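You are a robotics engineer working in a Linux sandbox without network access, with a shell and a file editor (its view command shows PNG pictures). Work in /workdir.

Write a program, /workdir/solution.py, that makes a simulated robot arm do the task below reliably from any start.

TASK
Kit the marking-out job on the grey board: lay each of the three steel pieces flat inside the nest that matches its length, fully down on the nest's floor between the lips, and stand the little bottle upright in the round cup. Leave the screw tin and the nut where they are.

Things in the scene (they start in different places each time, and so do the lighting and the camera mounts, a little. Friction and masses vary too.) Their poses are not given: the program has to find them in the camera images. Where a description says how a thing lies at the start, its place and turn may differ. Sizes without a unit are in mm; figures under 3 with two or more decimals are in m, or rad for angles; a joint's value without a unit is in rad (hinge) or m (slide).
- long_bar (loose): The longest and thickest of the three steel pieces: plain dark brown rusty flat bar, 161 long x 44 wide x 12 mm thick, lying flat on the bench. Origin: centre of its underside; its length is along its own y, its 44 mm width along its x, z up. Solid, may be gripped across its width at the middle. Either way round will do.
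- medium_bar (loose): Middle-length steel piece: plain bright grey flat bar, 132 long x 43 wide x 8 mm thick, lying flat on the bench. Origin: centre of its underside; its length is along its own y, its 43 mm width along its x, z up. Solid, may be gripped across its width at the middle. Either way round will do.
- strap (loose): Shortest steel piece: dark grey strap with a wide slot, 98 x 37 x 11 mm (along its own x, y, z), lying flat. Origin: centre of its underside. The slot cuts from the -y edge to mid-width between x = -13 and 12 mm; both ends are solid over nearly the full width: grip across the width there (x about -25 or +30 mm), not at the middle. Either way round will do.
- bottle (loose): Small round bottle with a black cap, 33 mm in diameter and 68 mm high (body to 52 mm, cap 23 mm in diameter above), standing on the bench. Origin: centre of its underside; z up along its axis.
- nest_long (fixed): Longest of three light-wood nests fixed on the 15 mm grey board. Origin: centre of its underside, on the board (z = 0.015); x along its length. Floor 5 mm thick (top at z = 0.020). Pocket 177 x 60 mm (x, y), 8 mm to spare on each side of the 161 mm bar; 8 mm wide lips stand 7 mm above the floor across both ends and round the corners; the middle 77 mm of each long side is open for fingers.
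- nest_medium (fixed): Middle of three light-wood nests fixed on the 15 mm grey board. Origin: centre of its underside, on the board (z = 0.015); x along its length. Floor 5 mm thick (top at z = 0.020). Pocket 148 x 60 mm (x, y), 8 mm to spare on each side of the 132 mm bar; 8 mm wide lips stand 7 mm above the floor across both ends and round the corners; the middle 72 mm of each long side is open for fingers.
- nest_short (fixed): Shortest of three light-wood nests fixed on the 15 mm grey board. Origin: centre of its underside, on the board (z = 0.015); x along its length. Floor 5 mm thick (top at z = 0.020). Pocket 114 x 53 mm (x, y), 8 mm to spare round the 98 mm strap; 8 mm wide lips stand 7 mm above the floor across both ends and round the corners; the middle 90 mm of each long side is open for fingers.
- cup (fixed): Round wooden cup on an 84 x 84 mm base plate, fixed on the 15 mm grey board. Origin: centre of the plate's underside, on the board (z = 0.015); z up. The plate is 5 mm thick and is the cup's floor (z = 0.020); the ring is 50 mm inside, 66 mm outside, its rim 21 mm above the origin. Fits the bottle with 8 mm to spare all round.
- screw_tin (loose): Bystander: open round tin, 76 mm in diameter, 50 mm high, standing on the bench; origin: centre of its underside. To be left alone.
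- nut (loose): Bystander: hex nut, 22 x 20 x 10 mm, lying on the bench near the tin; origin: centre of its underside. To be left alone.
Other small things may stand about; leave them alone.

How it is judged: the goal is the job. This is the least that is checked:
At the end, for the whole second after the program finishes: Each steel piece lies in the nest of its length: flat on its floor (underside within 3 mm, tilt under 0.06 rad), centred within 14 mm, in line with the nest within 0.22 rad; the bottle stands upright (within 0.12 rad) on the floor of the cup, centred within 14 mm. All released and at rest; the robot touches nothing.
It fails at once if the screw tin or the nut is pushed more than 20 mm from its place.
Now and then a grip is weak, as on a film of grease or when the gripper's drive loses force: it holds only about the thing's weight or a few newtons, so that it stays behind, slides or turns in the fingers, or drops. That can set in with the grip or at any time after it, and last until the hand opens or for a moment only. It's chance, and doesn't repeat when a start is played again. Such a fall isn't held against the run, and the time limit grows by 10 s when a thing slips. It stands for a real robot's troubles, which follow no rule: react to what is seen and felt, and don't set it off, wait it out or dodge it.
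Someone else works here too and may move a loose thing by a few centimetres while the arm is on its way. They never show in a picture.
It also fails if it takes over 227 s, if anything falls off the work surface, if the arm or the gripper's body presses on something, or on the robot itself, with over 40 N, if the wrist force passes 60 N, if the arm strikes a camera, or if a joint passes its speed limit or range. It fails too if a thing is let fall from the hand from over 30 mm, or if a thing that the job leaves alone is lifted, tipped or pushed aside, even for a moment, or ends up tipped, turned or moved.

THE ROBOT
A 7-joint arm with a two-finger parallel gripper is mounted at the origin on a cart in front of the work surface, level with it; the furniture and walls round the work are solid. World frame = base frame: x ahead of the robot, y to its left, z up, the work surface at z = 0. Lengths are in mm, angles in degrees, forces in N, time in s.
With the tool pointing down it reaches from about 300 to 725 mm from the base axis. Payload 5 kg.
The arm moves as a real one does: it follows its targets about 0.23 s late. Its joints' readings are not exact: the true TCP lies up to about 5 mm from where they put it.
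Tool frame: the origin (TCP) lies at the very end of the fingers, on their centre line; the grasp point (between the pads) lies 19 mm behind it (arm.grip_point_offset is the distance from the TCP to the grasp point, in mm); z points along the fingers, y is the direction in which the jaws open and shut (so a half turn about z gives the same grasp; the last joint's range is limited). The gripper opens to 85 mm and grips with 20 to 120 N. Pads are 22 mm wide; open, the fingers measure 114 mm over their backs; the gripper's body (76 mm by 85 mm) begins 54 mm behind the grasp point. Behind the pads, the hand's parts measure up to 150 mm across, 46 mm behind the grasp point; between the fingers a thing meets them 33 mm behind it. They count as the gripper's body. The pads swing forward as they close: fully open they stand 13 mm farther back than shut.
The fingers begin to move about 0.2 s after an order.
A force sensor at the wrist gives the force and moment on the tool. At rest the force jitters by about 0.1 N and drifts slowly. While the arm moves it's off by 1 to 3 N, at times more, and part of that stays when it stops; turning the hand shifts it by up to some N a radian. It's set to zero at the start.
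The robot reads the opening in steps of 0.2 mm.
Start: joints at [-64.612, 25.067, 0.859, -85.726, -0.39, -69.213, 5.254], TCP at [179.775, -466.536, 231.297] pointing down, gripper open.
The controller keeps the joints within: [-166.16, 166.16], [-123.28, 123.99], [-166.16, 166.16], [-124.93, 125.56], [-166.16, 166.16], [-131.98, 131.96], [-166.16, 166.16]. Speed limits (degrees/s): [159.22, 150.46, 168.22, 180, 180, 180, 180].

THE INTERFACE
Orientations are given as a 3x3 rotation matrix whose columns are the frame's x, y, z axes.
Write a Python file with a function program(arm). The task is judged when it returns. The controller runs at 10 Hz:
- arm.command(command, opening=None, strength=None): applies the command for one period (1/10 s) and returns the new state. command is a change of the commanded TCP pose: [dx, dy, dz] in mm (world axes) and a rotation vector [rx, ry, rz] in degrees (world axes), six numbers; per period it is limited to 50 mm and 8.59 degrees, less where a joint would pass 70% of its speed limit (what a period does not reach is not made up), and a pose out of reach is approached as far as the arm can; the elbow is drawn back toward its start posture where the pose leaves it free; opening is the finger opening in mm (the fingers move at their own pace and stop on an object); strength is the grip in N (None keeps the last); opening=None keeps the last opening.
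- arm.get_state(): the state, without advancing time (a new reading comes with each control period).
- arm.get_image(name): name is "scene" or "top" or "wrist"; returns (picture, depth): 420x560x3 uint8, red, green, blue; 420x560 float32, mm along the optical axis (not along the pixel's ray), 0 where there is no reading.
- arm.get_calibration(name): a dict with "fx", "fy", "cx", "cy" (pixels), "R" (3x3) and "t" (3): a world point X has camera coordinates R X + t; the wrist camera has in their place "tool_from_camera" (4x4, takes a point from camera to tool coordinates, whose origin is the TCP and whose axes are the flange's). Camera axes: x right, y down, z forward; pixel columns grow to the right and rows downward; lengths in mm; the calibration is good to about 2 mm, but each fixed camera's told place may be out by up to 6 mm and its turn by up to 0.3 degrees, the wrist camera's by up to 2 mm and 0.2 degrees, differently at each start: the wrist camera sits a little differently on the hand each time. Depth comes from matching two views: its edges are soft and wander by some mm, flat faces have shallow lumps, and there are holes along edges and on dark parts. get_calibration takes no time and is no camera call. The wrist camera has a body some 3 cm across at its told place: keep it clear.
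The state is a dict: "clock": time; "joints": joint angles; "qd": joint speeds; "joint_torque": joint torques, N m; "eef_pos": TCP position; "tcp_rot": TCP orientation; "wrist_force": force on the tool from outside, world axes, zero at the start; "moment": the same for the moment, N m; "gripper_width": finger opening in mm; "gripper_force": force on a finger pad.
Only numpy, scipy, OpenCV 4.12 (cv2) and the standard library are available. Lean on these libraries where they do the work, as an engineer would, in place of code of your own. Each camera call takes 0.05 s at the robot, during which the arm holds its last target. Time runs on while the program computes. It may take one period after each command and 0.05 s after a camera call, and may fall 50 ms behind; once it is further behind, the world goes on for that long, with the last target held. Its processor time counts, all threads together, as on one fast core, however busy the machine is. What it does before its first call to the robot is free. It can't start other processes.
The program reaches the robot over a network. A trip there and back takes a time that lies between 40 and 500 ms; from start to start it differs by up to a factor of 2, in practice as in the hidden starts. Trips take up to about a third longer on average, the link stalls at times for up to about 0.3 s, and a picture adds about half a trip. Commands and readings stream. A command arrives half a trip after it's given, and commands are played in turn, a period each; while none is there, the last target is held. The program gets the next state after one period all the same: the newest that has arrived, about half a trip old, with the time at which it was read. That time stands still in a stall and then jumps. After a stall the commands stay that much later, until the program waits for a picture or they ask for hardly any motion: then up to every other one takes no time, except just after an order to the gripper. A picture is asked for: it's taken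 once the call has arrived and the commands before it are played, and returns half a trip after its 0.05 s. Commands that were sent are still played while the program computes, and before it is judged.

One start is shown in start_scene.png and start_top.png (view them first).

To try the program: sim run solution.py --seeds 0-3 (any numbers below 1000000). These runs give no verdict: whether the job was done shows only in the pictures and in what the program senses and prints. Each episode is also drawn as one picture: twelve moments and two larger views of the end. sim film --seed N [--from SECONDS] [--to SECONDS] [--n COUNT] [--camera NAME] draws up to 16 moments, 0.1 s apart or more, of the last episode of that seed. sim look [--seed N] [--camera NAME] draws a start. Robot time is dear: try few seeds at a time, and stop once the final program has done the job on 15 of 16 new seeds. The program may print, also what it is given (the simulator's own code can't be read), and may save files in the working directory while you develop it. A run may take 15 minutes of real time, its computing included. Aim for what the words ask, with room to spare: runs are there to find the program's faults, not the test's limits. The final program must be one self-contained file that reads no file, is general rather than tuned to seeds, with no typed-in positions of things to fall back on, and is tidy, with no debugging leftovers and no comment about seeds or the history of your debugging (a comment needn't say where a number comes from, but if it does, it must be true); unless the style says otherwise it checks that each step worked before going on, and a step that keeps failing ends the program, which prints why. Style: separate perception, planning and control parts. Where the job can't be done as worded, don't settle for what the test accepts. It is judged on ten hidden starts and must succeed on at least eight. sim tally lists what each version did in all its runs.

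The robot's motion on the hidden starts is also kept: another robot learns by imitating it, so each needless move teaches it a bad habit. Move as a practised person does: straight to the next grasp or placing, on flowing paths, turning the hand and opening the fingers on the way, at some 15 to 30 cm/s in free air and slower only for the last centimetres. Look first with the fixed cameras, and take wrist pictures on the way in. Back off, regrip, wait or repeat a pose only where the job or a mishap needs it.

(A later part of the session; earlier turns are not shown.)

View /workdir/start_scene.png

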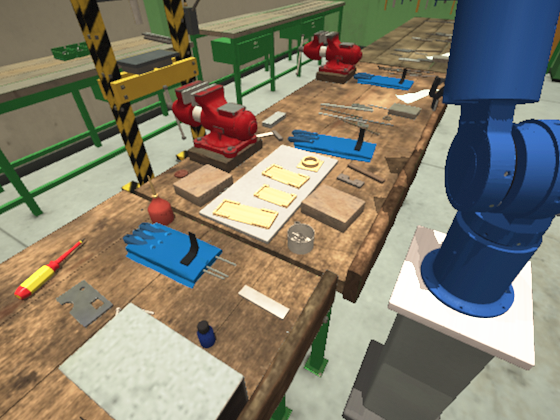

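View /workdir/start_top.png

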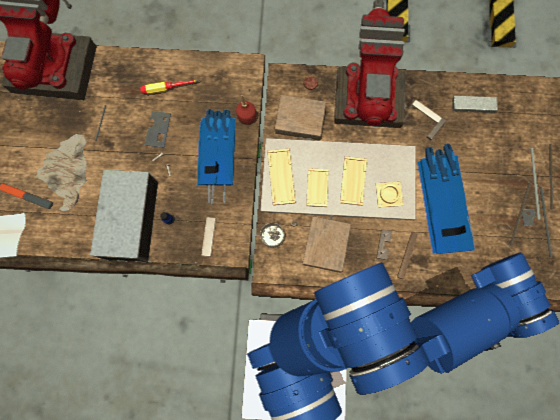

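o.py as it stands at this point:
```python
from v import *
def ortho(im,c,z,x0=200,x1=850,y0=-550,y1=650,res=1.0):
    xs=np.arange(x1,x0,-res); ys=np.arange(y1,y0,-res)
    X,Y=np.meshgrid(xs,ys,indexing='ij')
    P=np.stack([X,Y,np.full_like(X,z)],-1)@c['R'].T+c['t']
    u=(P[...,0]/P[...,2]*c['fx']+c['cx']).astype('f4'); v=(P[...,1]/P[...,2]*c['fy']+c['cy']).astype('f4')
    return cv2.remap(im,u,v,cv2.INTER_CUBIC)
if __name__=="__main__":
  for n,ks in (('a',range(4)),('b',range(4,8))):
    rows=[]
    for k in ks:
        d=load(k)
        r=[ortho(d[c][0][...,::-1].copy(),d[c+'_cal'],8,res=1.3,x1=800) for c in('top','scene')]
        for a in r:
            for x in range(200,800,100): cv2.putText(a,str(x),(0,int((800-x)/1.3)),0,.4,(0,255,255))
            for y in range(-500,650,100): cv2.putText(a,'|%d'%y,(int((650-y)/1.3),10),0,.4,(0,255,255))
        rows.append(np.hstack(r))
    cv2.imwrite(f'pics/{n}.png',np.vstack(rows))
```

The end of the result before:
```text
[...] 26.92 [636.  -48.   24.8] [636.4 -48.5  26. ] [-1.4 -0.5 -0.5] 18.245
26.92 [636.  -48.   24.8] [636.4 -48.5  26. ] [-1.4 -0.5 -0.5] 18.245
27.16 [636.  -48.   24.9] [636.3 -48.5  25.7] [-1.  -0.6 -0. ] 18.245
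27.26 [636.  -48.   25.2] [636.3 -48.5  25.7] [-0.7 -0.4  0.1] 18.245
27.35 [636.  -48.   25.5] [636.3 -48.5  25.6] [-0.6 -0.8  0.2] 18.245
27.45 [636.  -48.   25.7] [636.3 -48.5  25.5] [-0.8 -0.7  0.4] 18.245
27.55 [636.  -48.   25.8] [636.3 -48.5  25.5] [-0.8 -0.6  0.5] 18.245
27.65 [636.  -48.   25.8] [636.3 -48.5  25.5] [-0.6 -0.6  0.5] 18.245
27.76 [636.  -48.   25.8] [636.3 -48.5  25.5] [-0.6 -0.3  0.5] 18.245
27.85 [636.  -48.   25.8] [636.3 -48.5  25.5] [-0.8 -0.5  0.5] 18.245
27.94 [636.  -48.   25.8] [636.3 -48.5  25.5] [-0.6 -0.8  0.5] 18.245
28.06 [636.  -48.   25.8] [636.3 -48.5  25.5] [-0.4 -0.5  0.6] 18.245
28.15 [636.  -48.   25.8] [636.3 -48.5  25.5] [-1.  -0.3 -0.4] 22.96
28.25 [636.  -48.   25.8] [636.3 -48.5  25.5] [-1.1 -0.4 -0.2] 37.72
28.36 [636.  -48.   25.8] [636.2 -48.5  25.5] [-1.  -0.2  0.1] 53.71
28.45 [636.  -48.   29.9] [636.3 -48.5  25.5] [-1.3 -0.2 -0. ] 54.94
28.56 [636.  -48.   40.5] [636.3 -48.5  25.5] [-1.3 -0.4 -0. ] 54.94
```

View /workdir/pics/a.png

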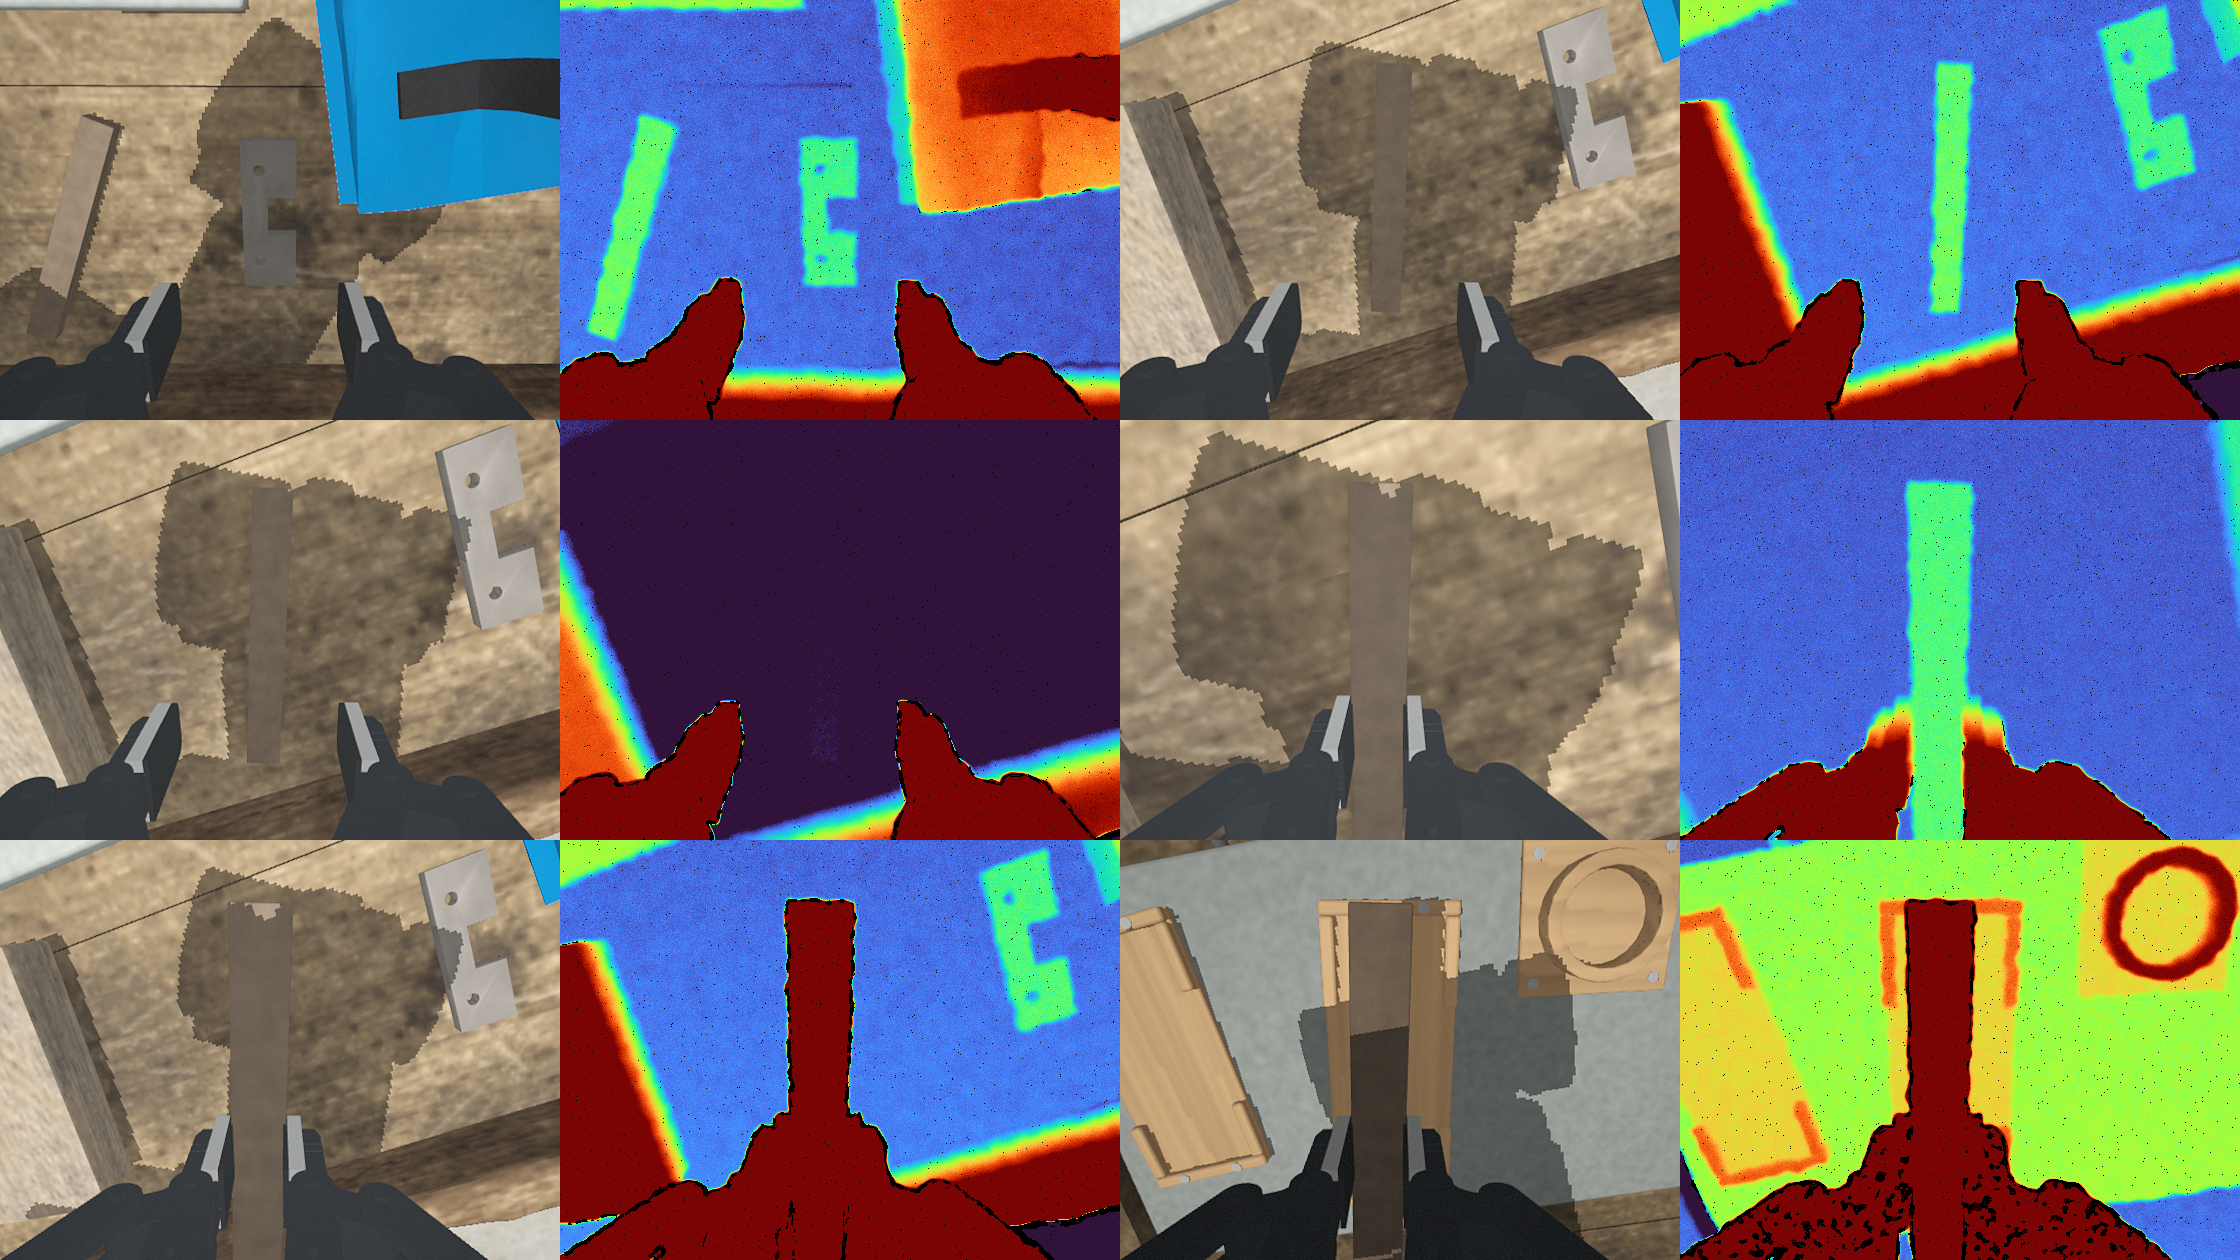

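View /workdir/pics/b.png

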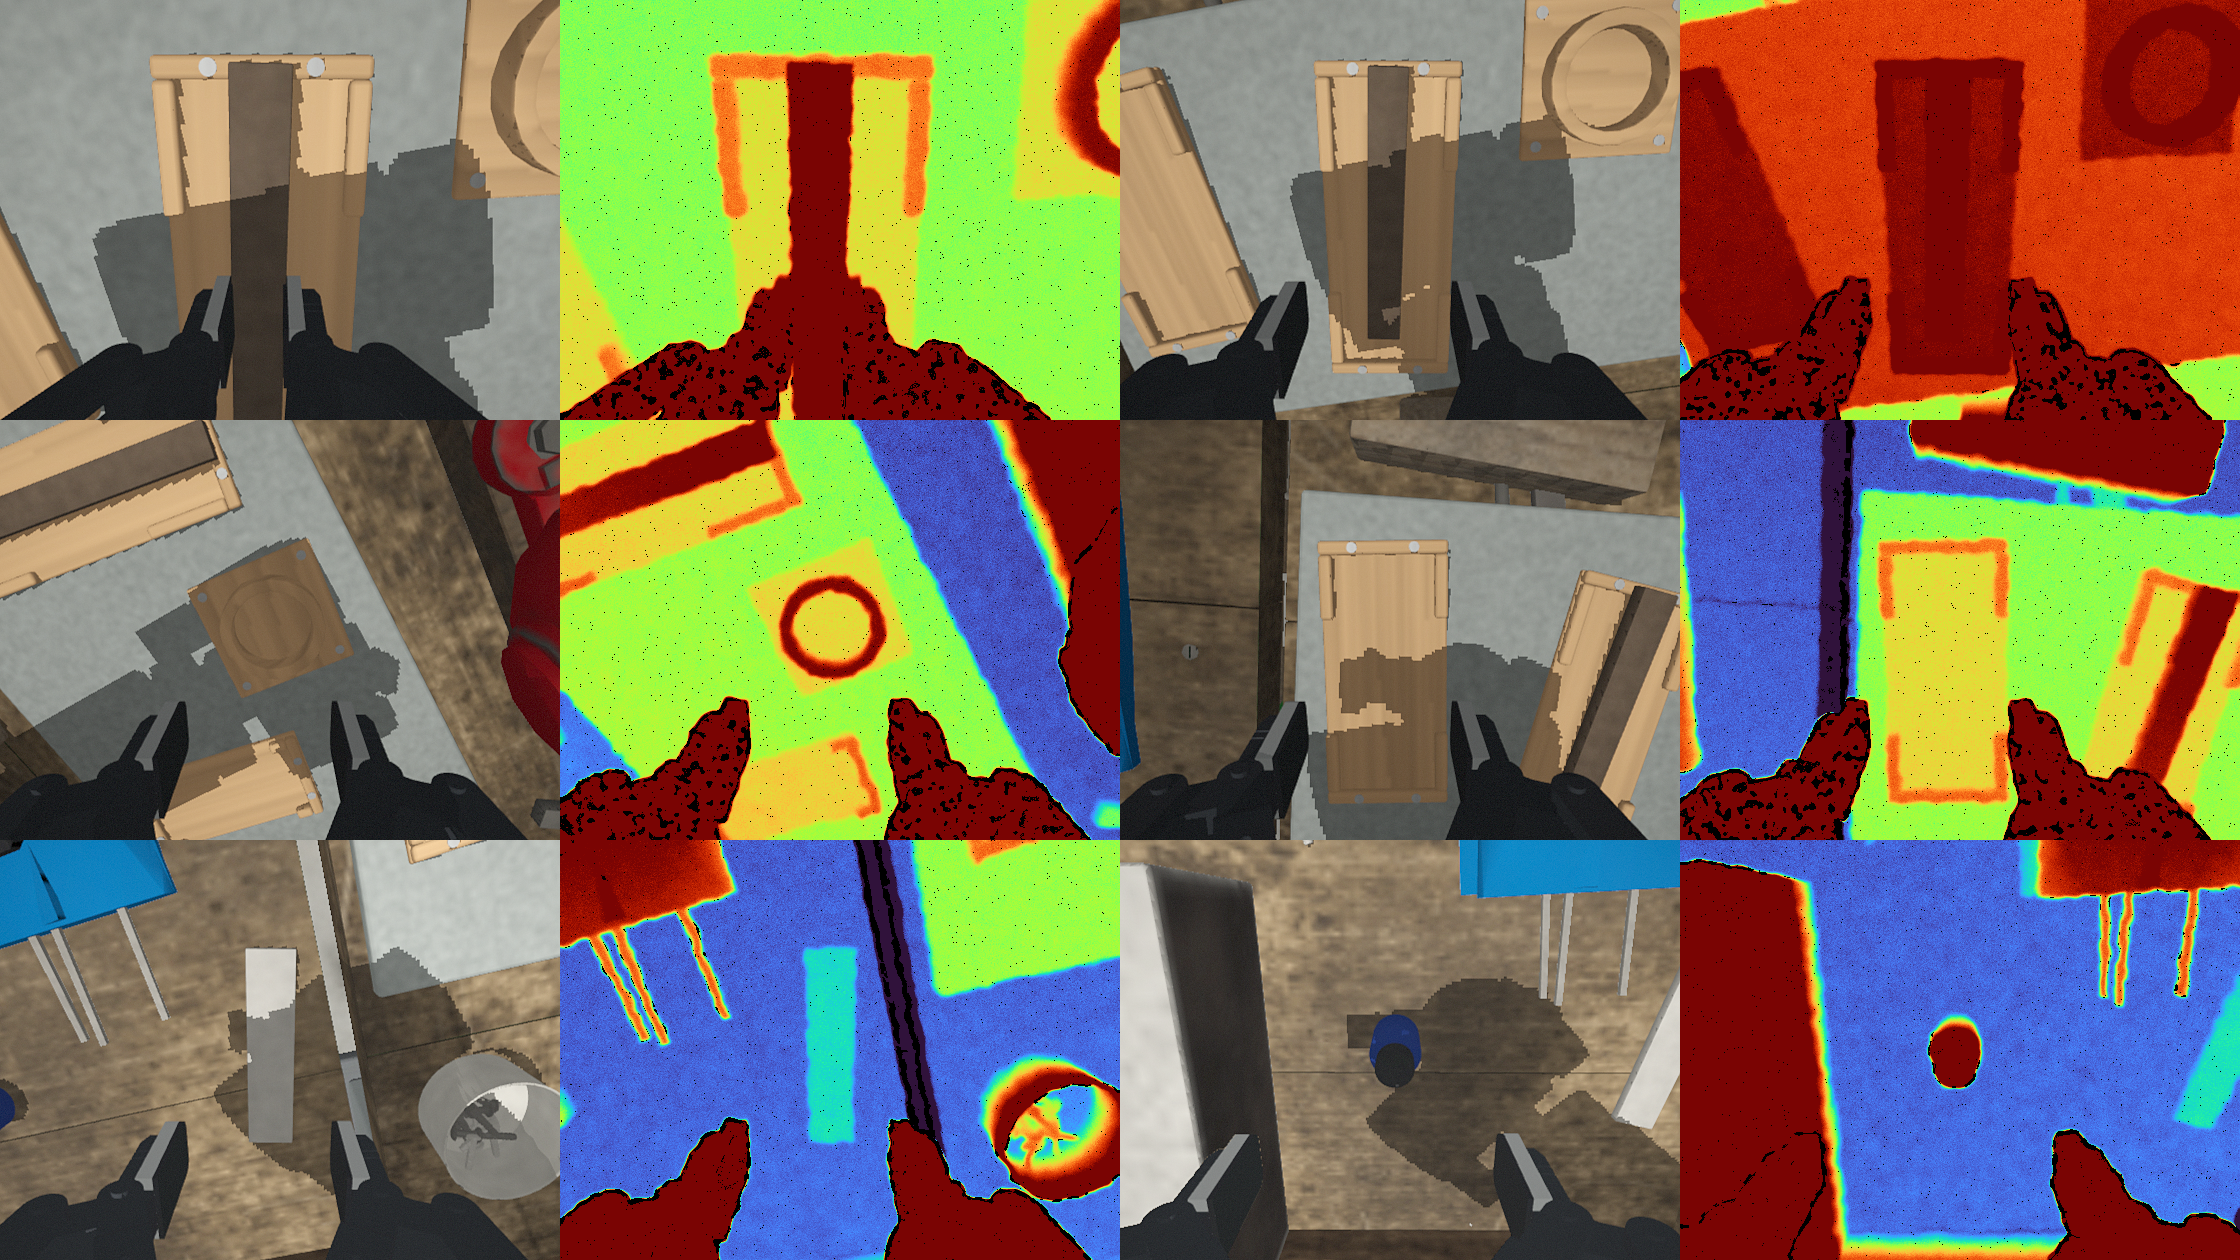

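```bash
cd /workdir; cat > m.py <<'E'
from o import *
from scipy.optimize import least_squares
from scipy.spatial.transform import Rotation as Ro
np.set_printoptions(suppress=True,precision=2,linewidth=200)
log,pics,cal=pickle.load(open('data/ex0.pkl','rb'))
def tool(dep,cal):
    T=cal['tool_from_camera'];v,u=np.mgrid[:420,:560]
    P=np.stack([(u-cal['cx'])/cal['fx']*dep,(v-cal['cy'])/cal['fy']*dep,dep],-1)
    return P@T[:3,:3].T+T[:3,3]
D={p[0]:p for p in pics}
for n in('held','med','strap','bottle'):
    _,(im,dep),a,s,k=D[n]; Q=tool(dep,cal)[dep>0]; Q=Q[(Q[:,2]<5)&(Q[:,0]<30)]
    print(n,s['gripper_width'],s['gripper_force'])
    for z in range(0,-80,-8):
        q=Q[(Q[:,2]<z)&(Q[:,2]>z-8)]
        if len(q)>20: print('  ',z,np.percentile(q[:,1],[.5,99.5]),np.percentile(q[:,0],[.5,99.5]))
for n,t in(('long',12),('med',8),('strap',11)):
    _,(im,dep),a,s,k=D[n]; W=tool(dep,cal)@s['tcp_rot'].T+s['eef_pos']
    z0=np.median(W[...,2][(dep>0)&(abs(W[...,2])<3)])
    m=((W[...,2]-z0>t*.45)&(W[...,2]<20)&(dep>0)).astype('u1'); m=cv2.morphologyEx(m,cv2.MORPH_OPEN,np.ones((3,3)))
    c,l=cv2.connectedComponents(m); sel=l==l[210,255 if n=='strap' else 270]
    print(n,cv2.minAreaRect(W[sel][:,:2].astype('f4')),np.median(W[sel][:,2])-z0)
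# fingers across starts
for k in range(8):
    d=load(k); im,dep=d['wrist']; Q=tool(dep,d['wrist_cal'])[dep>0]; Q=Q[Q[:,2]<5]
    o=[]
    for sg in(1,-1):
        q=Q[Q[:,1]*sg>0]; f=q[(q[:,2]<-20)&(q[:,2]>-40)&(abs(q[:,1])>44)&(abs(q[:,1])<49)]; g=q[(q[:,2]<-22)&(q[:,2]>-40)&(abs(q[:,0])<6)&(abs(q[:,1])<47)]
        o+=[np.median(f[:,0]),np.median(g[:,1]),np.percentile(q[:,2],98)]
    print(k,np.array(o),d['state']['eef_pos'])
def fk(q,p):
    R=Ro.identity();x=np.zeros(3)
    for ax,sg,a,l in zip('zyzyzyz',S,q,[p[0],0,p[1],0,p[2],0,p[3]]):
        R=R*Ro.from_euler(ax,sg*a,degrees=True); x=x+R.apply([0,0,l])
    return x
S=[1,1,1,-1,1,-1,1]
r=least_squares(lambda p:np.concatenate([fk(s['joints'],p)-s['eef_pos'] for _,_,s in log[::8]]),[300,400,400,300]);print(r.x,abs(r.fun).max())
rows=[]
for k in (0,3,5,6):
    d=load(k); r=[]
    for c in('top','scene'):
        a=np.log(ortho(d[c][0].astype('f4'),d[c+'_cal'],8,res=2,x1=650,x0=250,y1=550,y0=-500).clip(1)+3)
        h=ortho(np.where(d[c][1]>0,cloud(d[c][1],d[c+'_cal'])[...,2],0).astype('f4'),d[c+'_cal'],8,res=2,x1=650,x0=250,y1=550,y0=-500)
        r.append(np.hstack([(a[...,0]-a[...,1])*600,(a[...,2]-a[...,1])*300+200,(a[...,0]+a[...,2]-2*a[...,1])*600+160,h*10+70]))
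    rows+=r
cv2.imwrite('pics/a.png',np.vstack(rows).clip(0,255))
E
python3 m.py
```

View /workdir/pics/a.png

```text
held 18.245 58.08003544807434
   0 [-54.09  58.2 ] [-58.27  28.93]
   -8 [-20.52  22.27] [-50.85  29.67]
   -16 [-47.32  48.79] [-27.52  11.95]
   -24 [-62.73  52.79] [-30.55  12.24]
   -32 [-53.49  63.41] [-21.96  12.11]
   -40 [-68.76  60.06] [-16.16  14.24]
   -48 [-49.92  50.98] [-8.26 14.26]
   -56 [-51.83  52.29] [-4.01 14.96]
   -64 [-51.3   53.31] [ 6.57 17.99]
   -72 [-47.75  51.92] [11.78 18.51]
med 54.94 0.0
   0 [-60.17  76.92] [-40.44   9.37]
   -8 [-69.42  62.21] [-36.22  11.77]
   -16 [-64.33  69.29] [-24.82  12.15]
   -24 [-62.96  62.16] [-22.77  11.94]
   -32 [-63.6   66.39] [-16.56  12.15]
   -40 [-66.68  66.08] [-10.71  13.39]
   -48 [-61.65  63.31] [-1.6  14.34]
   -56 [-58.3   61.61] [-2.39 14.21]
   -64 [-56.41  63.11] [ 5.78 17.94]
   -72 [-50.97  60.42] [11.85 18.3 ]
strap 60.065 0.0
   0 [-103.23   63.62] [-43.08   9.5 ]
   -8 [-72.17  79.8 ] [-32.65  11.91]
   -16 [-82.24  76.78] [-28.73  12.3 ]
   -24 [-74.32  73.39] [-18.71  12.33]
   -32 [-74.05  76.63] [-19.25  12.27]
   -40 [-66.81  68.7 ] [-11.94  12.78]
   -48 [-63.32  68.35] [-1.64 14.29]
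   -56 [-59.19  64.55] [-1.67 14.11]
   -64 [-56.42  64.46] [ 5.62 17.92]
   -72 [-50.73  61.12] [11.97 18.43]
bottle 85.075 0.0
   0 [-104.5    75.53] [-54.95   4.49]
   -8 [-93.97  73.39] [-41.4   8.9]
   -16 [-87.49  71.  ] [-28.78  11.5 ]
   -24 [-72.92  78.64] [-20.93  11.88]
   -32 [-70.51  83.27] [-17.58  12.17]
   -40 [-66.69  74.64] [-11.75  12.03]
   -48 [-64.61  78.16] [-7.51 13.04]
   -56 [-61.32  74.67] [ 2.64 14.49]
   -64 [-57.25  72.99] [ 5.38 15.71]
   -72 [-44.19  69.16] [11.91 18.2 ]
long ((366.094482421875, -259.23126220703125), (22.569618225097656, 165.00535583496094), 67.82227325439453) 11.806247785229807
med ((483.0122375488281, 215.88699340820312), (31.76477813720703, 133.37037658691406), 77.10274505615234) 7.836345080071062
strap ((382.1747131347656, -389.03900146484375), (101.61829376220703, 36.04546356201172), 0.33856138586997986) 10.637192046972906
0 [ 11.18  43.46 -17.12  10.82 -41.53 -14.32] [ 179.67 -466.19  230.79]
1 [ 10.84  41.48 -17.65  10.49 -43.7  -13.77] [ 179.68 -466.2   230.79]
2 [ 10.43  42.74 -17.25  10.51 -41.95 -13.09] [ 179.69 -466.2   230.77]
3 [ 12.27  42.99 -18.64  11.88 -42.14 -14.18] [ 179.68 -466.2   230.78]
4 [ 12.19  43.01 -16.47  11.82 -42.74 -13.8 ] [ 179.68 -466.21  230.79]
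5 [ 13.12  43.26 -17.59  13.22 -42.16 -14.43] [ 179.66 -466.21  230.78]
6 [ 12.26  43.38 -18.94  12.14 -41.84 -16.37] [ 179.69 -466.22  230.78]
7 [ 12.21  42.13 -17.75  11.68 -43.12 -14.95] [ 179.68 -466.2   230.77]
[321.46 455.81 317.79 392.7 ] 42.430717366445265
[ WARN:0@12.111] global loadsave.cpp:1063 imwrite_ Unsupported depth image for selected encoder is fallbacked to CV_8U.
```

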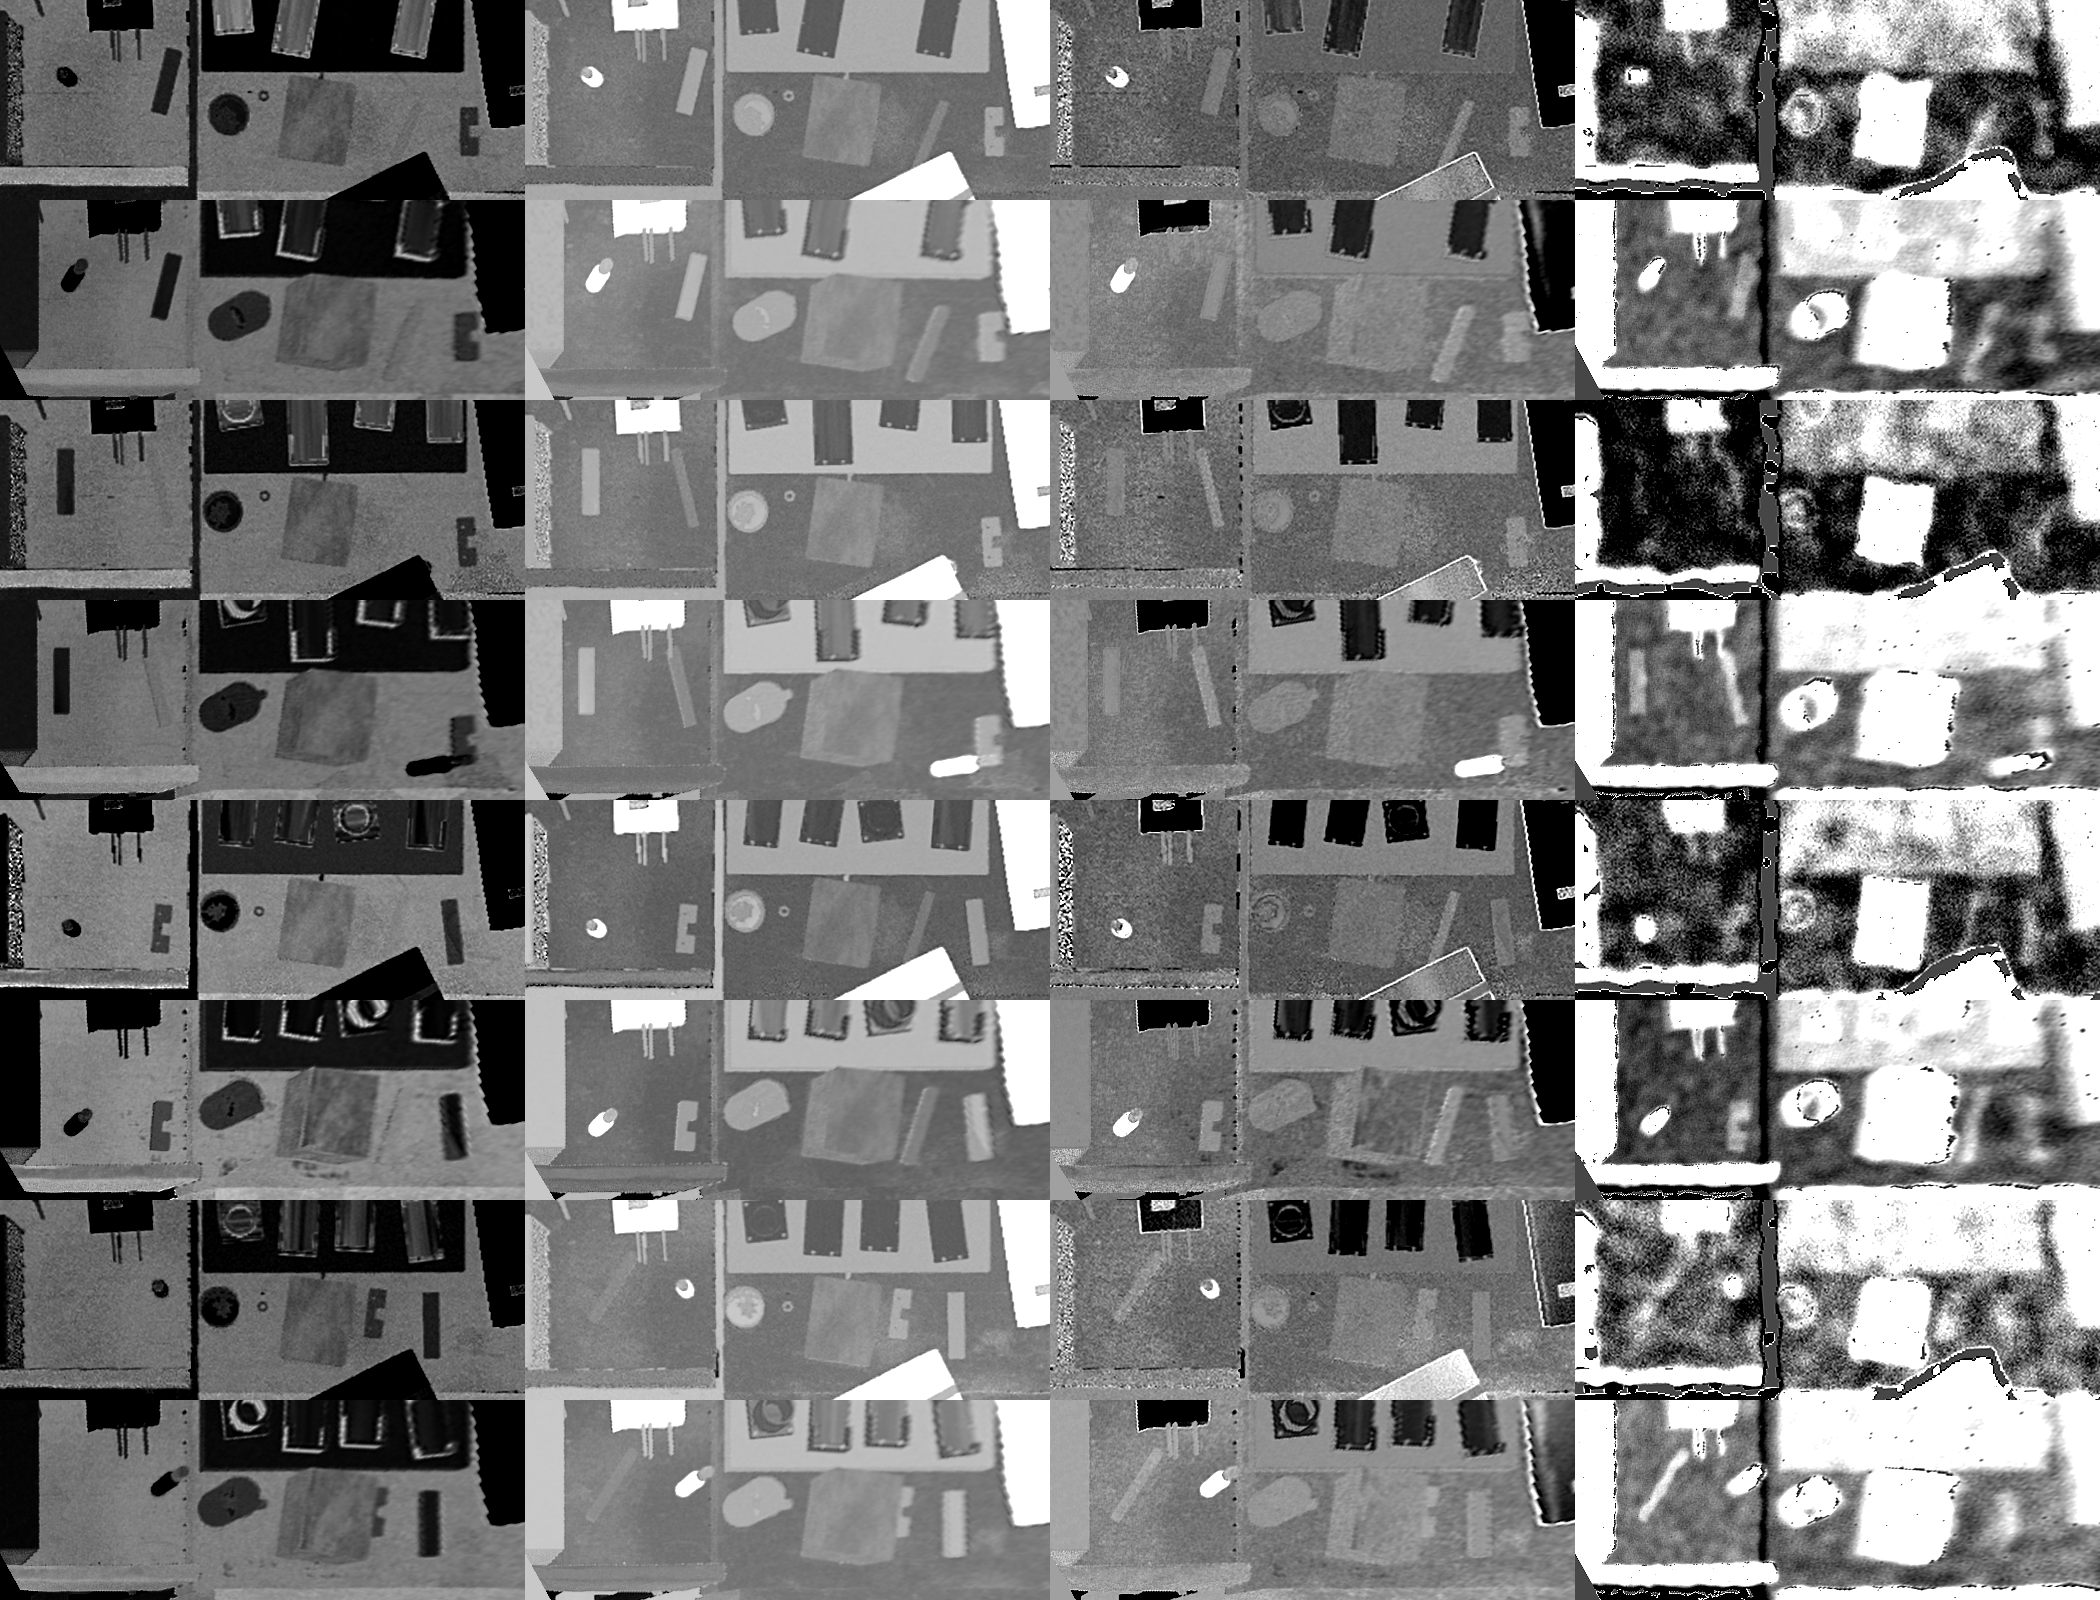

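```bash
cd /workdir; cat > m2.py <<'E'
exec(open('m.py').read().split("for n in('held'")[0])
out=[]
for n in('held','med','bottle'):
    _,(im,dep),a,s,k=D[n]; Q=tool(dep,cal); m=(dep>0)&(Q[...,2]<5)&(Q[...,0]>8)&(Q[...,0]<25)
    c=np.full((500,700,3),255,'u1')
    for g in range(-80,81,10): cv2.line(c,(350+4*g,0),(350+4*g,500),(200,200,255) if g%50 else (0,0,255))
    for g in range(-100,1,10): cv2.line(c,(0,450+4*g),(700,450+4*g),(200,200,255) if g%50 else (0,0,255))
    for q,col in zip(Q[m],im[m]): cv2.circle(c,(int(350+4*q[1]),int(450+4*q[2])),1,[int(x) for x in col],-1)
    out.append(c)
cv2.imwrite('pics/a.png',np.hstack(out))
import itertools
def fk(q,p,S):
    R=Ro.identity();x=np.zeros(3)
    for ax,sg,a,l in zip('zyzyzyz',S,q,[[p[4],0,p[0]],0,[p[5],0,p[1]],0,[p[6],0,p[2]],0,[0,0,p[3]]]):
        R=R*Ro.from_euler(ax,sg*a,degrees=True); x=x+R.apply(np.zeros(3)+l)
    return x
for a,b in itertools.product((1,-1),(1,-1)):
    S=[1,1,a,-1,b,-1,1]
    r=least_squares(lambda p:np.concatenate([fk(s['joints'],p,S)-s['eef_pos'] for _,_,s in log[::20]]),[300,400,400,300,0,0,0]);print(S,r.x,abs(r.fun).max())
E
python3 m2.py
```

View /workdir/pics/a.png

```text
[1, 1, 1, -1, 1, -1, 1] [279.33 456.46 330.47 354.56  46.26 -52.89  30.34] 43.20502723389055
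[1, 1, 1, -1, -1, -1, 1] [-129.87  452.6   358.4  -106.81    0.32   -7.54   32.82] 52.586211835378435
[1, 1, -1, -1, 1, -1, 1] [-298.27  420.21  346.65 -252.05   63.52  -62.32   21.81] 74.19709207341191
[1, 1, -1, -1, -1, -1, 1] [  99.16  422.43  276.18  247.84  232.02 -193.18   60.67] 70.0208013582668
```

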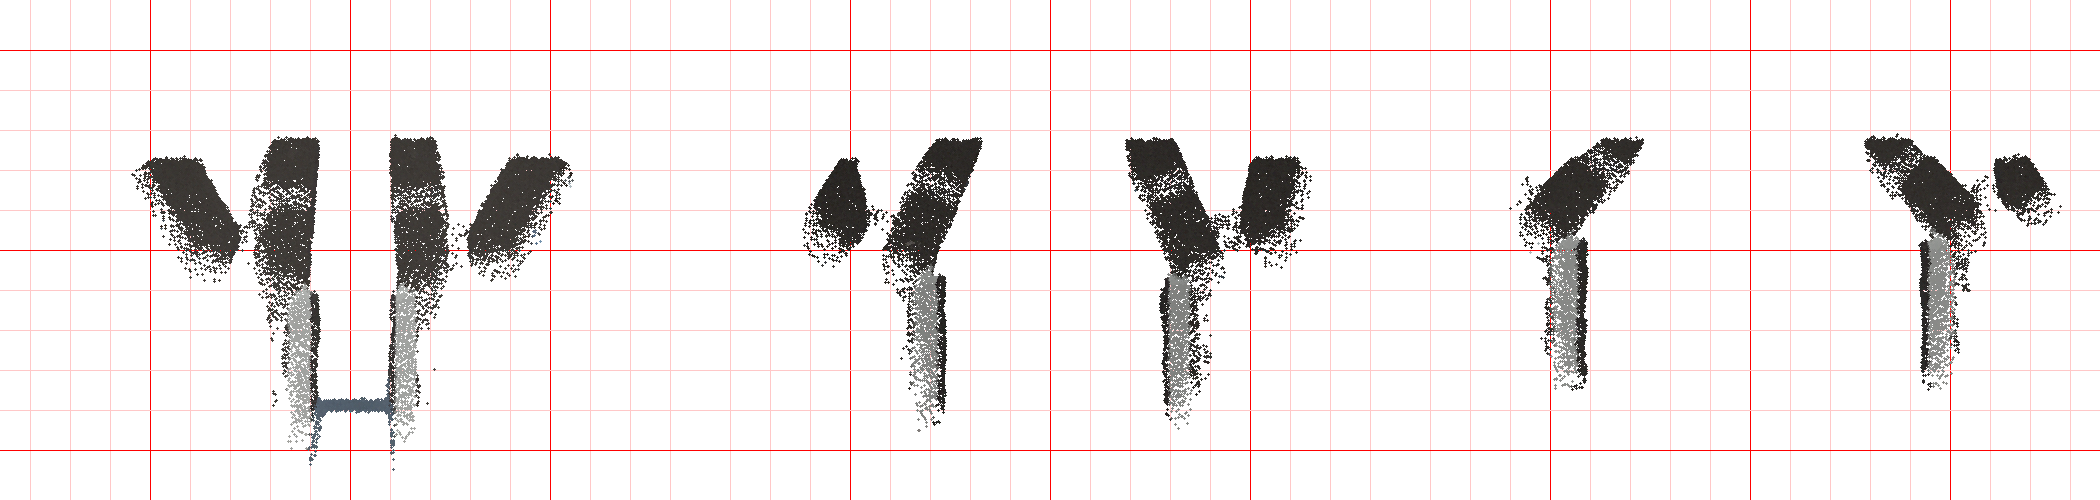

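```bash
cd /workdir; cat > m3.py <<'E'
exec(open('m.py').read().split("for n in('held'")[0])
import itertools
Q=np.array([s['joints'] for _,_,s in log]);X=np.array([s['eef_pos'] for _,_,s in log]);RR=np.array([s['tcp_rot'] for _,_,s in log])
for S in itertools.product((1,-1),repeat=6):
    S=(1,)+S;R=Ro.identity(len(Q));Rs=[]
    for i,ax in enumerate('zyzyzyz'):
        R=R*Ro.from_euler(ax,S[i]*Q[:,i],degrees=True);Rs.append(R.as_matrix())
    e=(R.inv()*Ro.from_matrix(RR)); sp=(e*e[0].inv()).magnitude().max()
    if sp<.02:
        print(S,sp,e[0].as_euler('xyz',degrees=True))
        cols=[(0,2),(1,1),(2,2),(3,1),(4,2),(5,1),(6,2)]
        A=np.stack([Rs[i][:,:,j].ravel() for i,j in cols],1); p=np.linalg.lstsq(A,X.ravel())[0]; print(p,abs(A@p-X.ravel()).max())
for _,_,s in log[122:170:2]: print(s['clock'],s['eef_pos'],s['wrist_force'],s['moment']*100,s['gripper_force'])
_,(im,dep),a,s,k=D['strap']; W=tool(dep,cal)@s['tcp_rot'].T+s['eef_pos']; print(np.percentile(W[50:120,400:,2],99.5))
E
python3 m3.py
```

```text
(1, 1, 1, -1, 1, -1, 1) 1.0078310568332187e-15 [  0.     0.   179.97]
[330.98  99.8  420.14 -82.68 340.72 -59.84 358.79] 1.7053025658242404e-12
15.1667 [ 363.05 -256.55   -1.75] [-1.43  0.03 -0.03] [-0.65  3.57  1.65] 0.0
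15.3667 [ 363.4  -256.6     0.11] [-1.06 -0.13 -0.33] [-1.09  3.54  0.74] 0.0
15.575 [ 363.42 -256.87    0.48] [-1.12 -0.31 -2.35] [-1.05  4.7   0.52] 58.06562662124634
15.7667 [ 363.45 -256.78    0.48] [-1.08 -0.66 -0.93] [-6.93  7.07 -0.05] 58.17056179046631
16.55 [ 362.82 -256.26    0.58] [-1.15  0.06 -2.62] [-1.83  4.34  0.5 ] 58.06720733642578
16.7417 [ 362.84 -256.24    0.58] [-0.97 -0.32 -2.66] [-1.46  2.87 -0.27] 58.06581258773804
16.9417 [ 361.69 -255.32    2.  ] [-1.2  -0.43 -3.86] [0.33 6.54 0.23] 58.05292546749115
17.1417 [ 361.85 -254.61   19.68] [-0.71  0.55 -3.08] [0.12 5.97 0.43] 58.06526184082031
17.3417 [ 363.49 -255.6    52.05] [-0.88 -0.44 -3.48] [-0.55  5.63  0.63] 58.07968497276306
17.5417 [ 364.35 -255.9    84.94] [-0.8   0.49 -3.18] [0.07 6.13 0.97] 58.089982867240906
18.3167 [ 362.64 -256.62  110.59] [-0.8  -0.4  -2.93] [ 0.61  5.72 -0.02] 58.081068992614746
18.525 [ 362.67 -256.68  110.69] [-0.93 -0.31 -2.83] [0.06 5.1  0.19] 58.08014988899231
18.7167 [ 362.92 -257.01  110.99] [-1.05 -0.13 -3.05] [0.41 6.29 0.58] 58.07489991188049
18.9167 [ 369.74 -253.11  112.37] [-0.87 -0.23 -2.97] [-1.45  8.11 -0.13] 58.082290291786194
19.1167 [ 385.45 -241.44  113.79] [-1.5  -0.37 -2.14] [0.13 6.95 0.8 ] 58.09371829032898
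19.3167 [ 404.46 -225.51  111.18] [-1.51 -0.71 -3.33] [-0.87  8.17  0.3 ] 58.086912631988525
19.5083 [ 428.31 -207.27  110.66] [-0.95 -0.67 -2.71] [-1.07  6.52  0.44] 58.0914831161499
19.7083 [ 456.79 -185.77  110.73] [-1.36 -0.5  -2.83] [-0.61  6.74  0.89] 58.09822976589203
19.9167 [ 488.58 -161.49  110.64] [-1.18 -0.84 -2.7 ] [-1.44  5.81  0.53] 58.099379539489746
20.125 [ 521.01 -136.56  110.62] [-0.93 -0.83 -2.78] [-0.11  5.3   1.13] 58.09990882873535
20.3167 [ 549.88 -114.22  110.54] [-0.53 -0.06 -2.89] [-0.76  5.21  1.23] 58.10009300708771
20.5167 [577.64 -92.73 110.41] [-1.66 -0.43 -2.65] [0.67 4.72 0.6 ] 58.10037016868591
20.7083 [600.57 -74.8  110.19] [-0.73 -0.08 -3.77] [0.81 4.34 1.89] 58.101298213005066
21.4917 [635.69 -48.95 110.86] [-1.29 -0.02 -2.91] [0.33 6.39 0.49] 58.097421526908875
253.0628095447422
```

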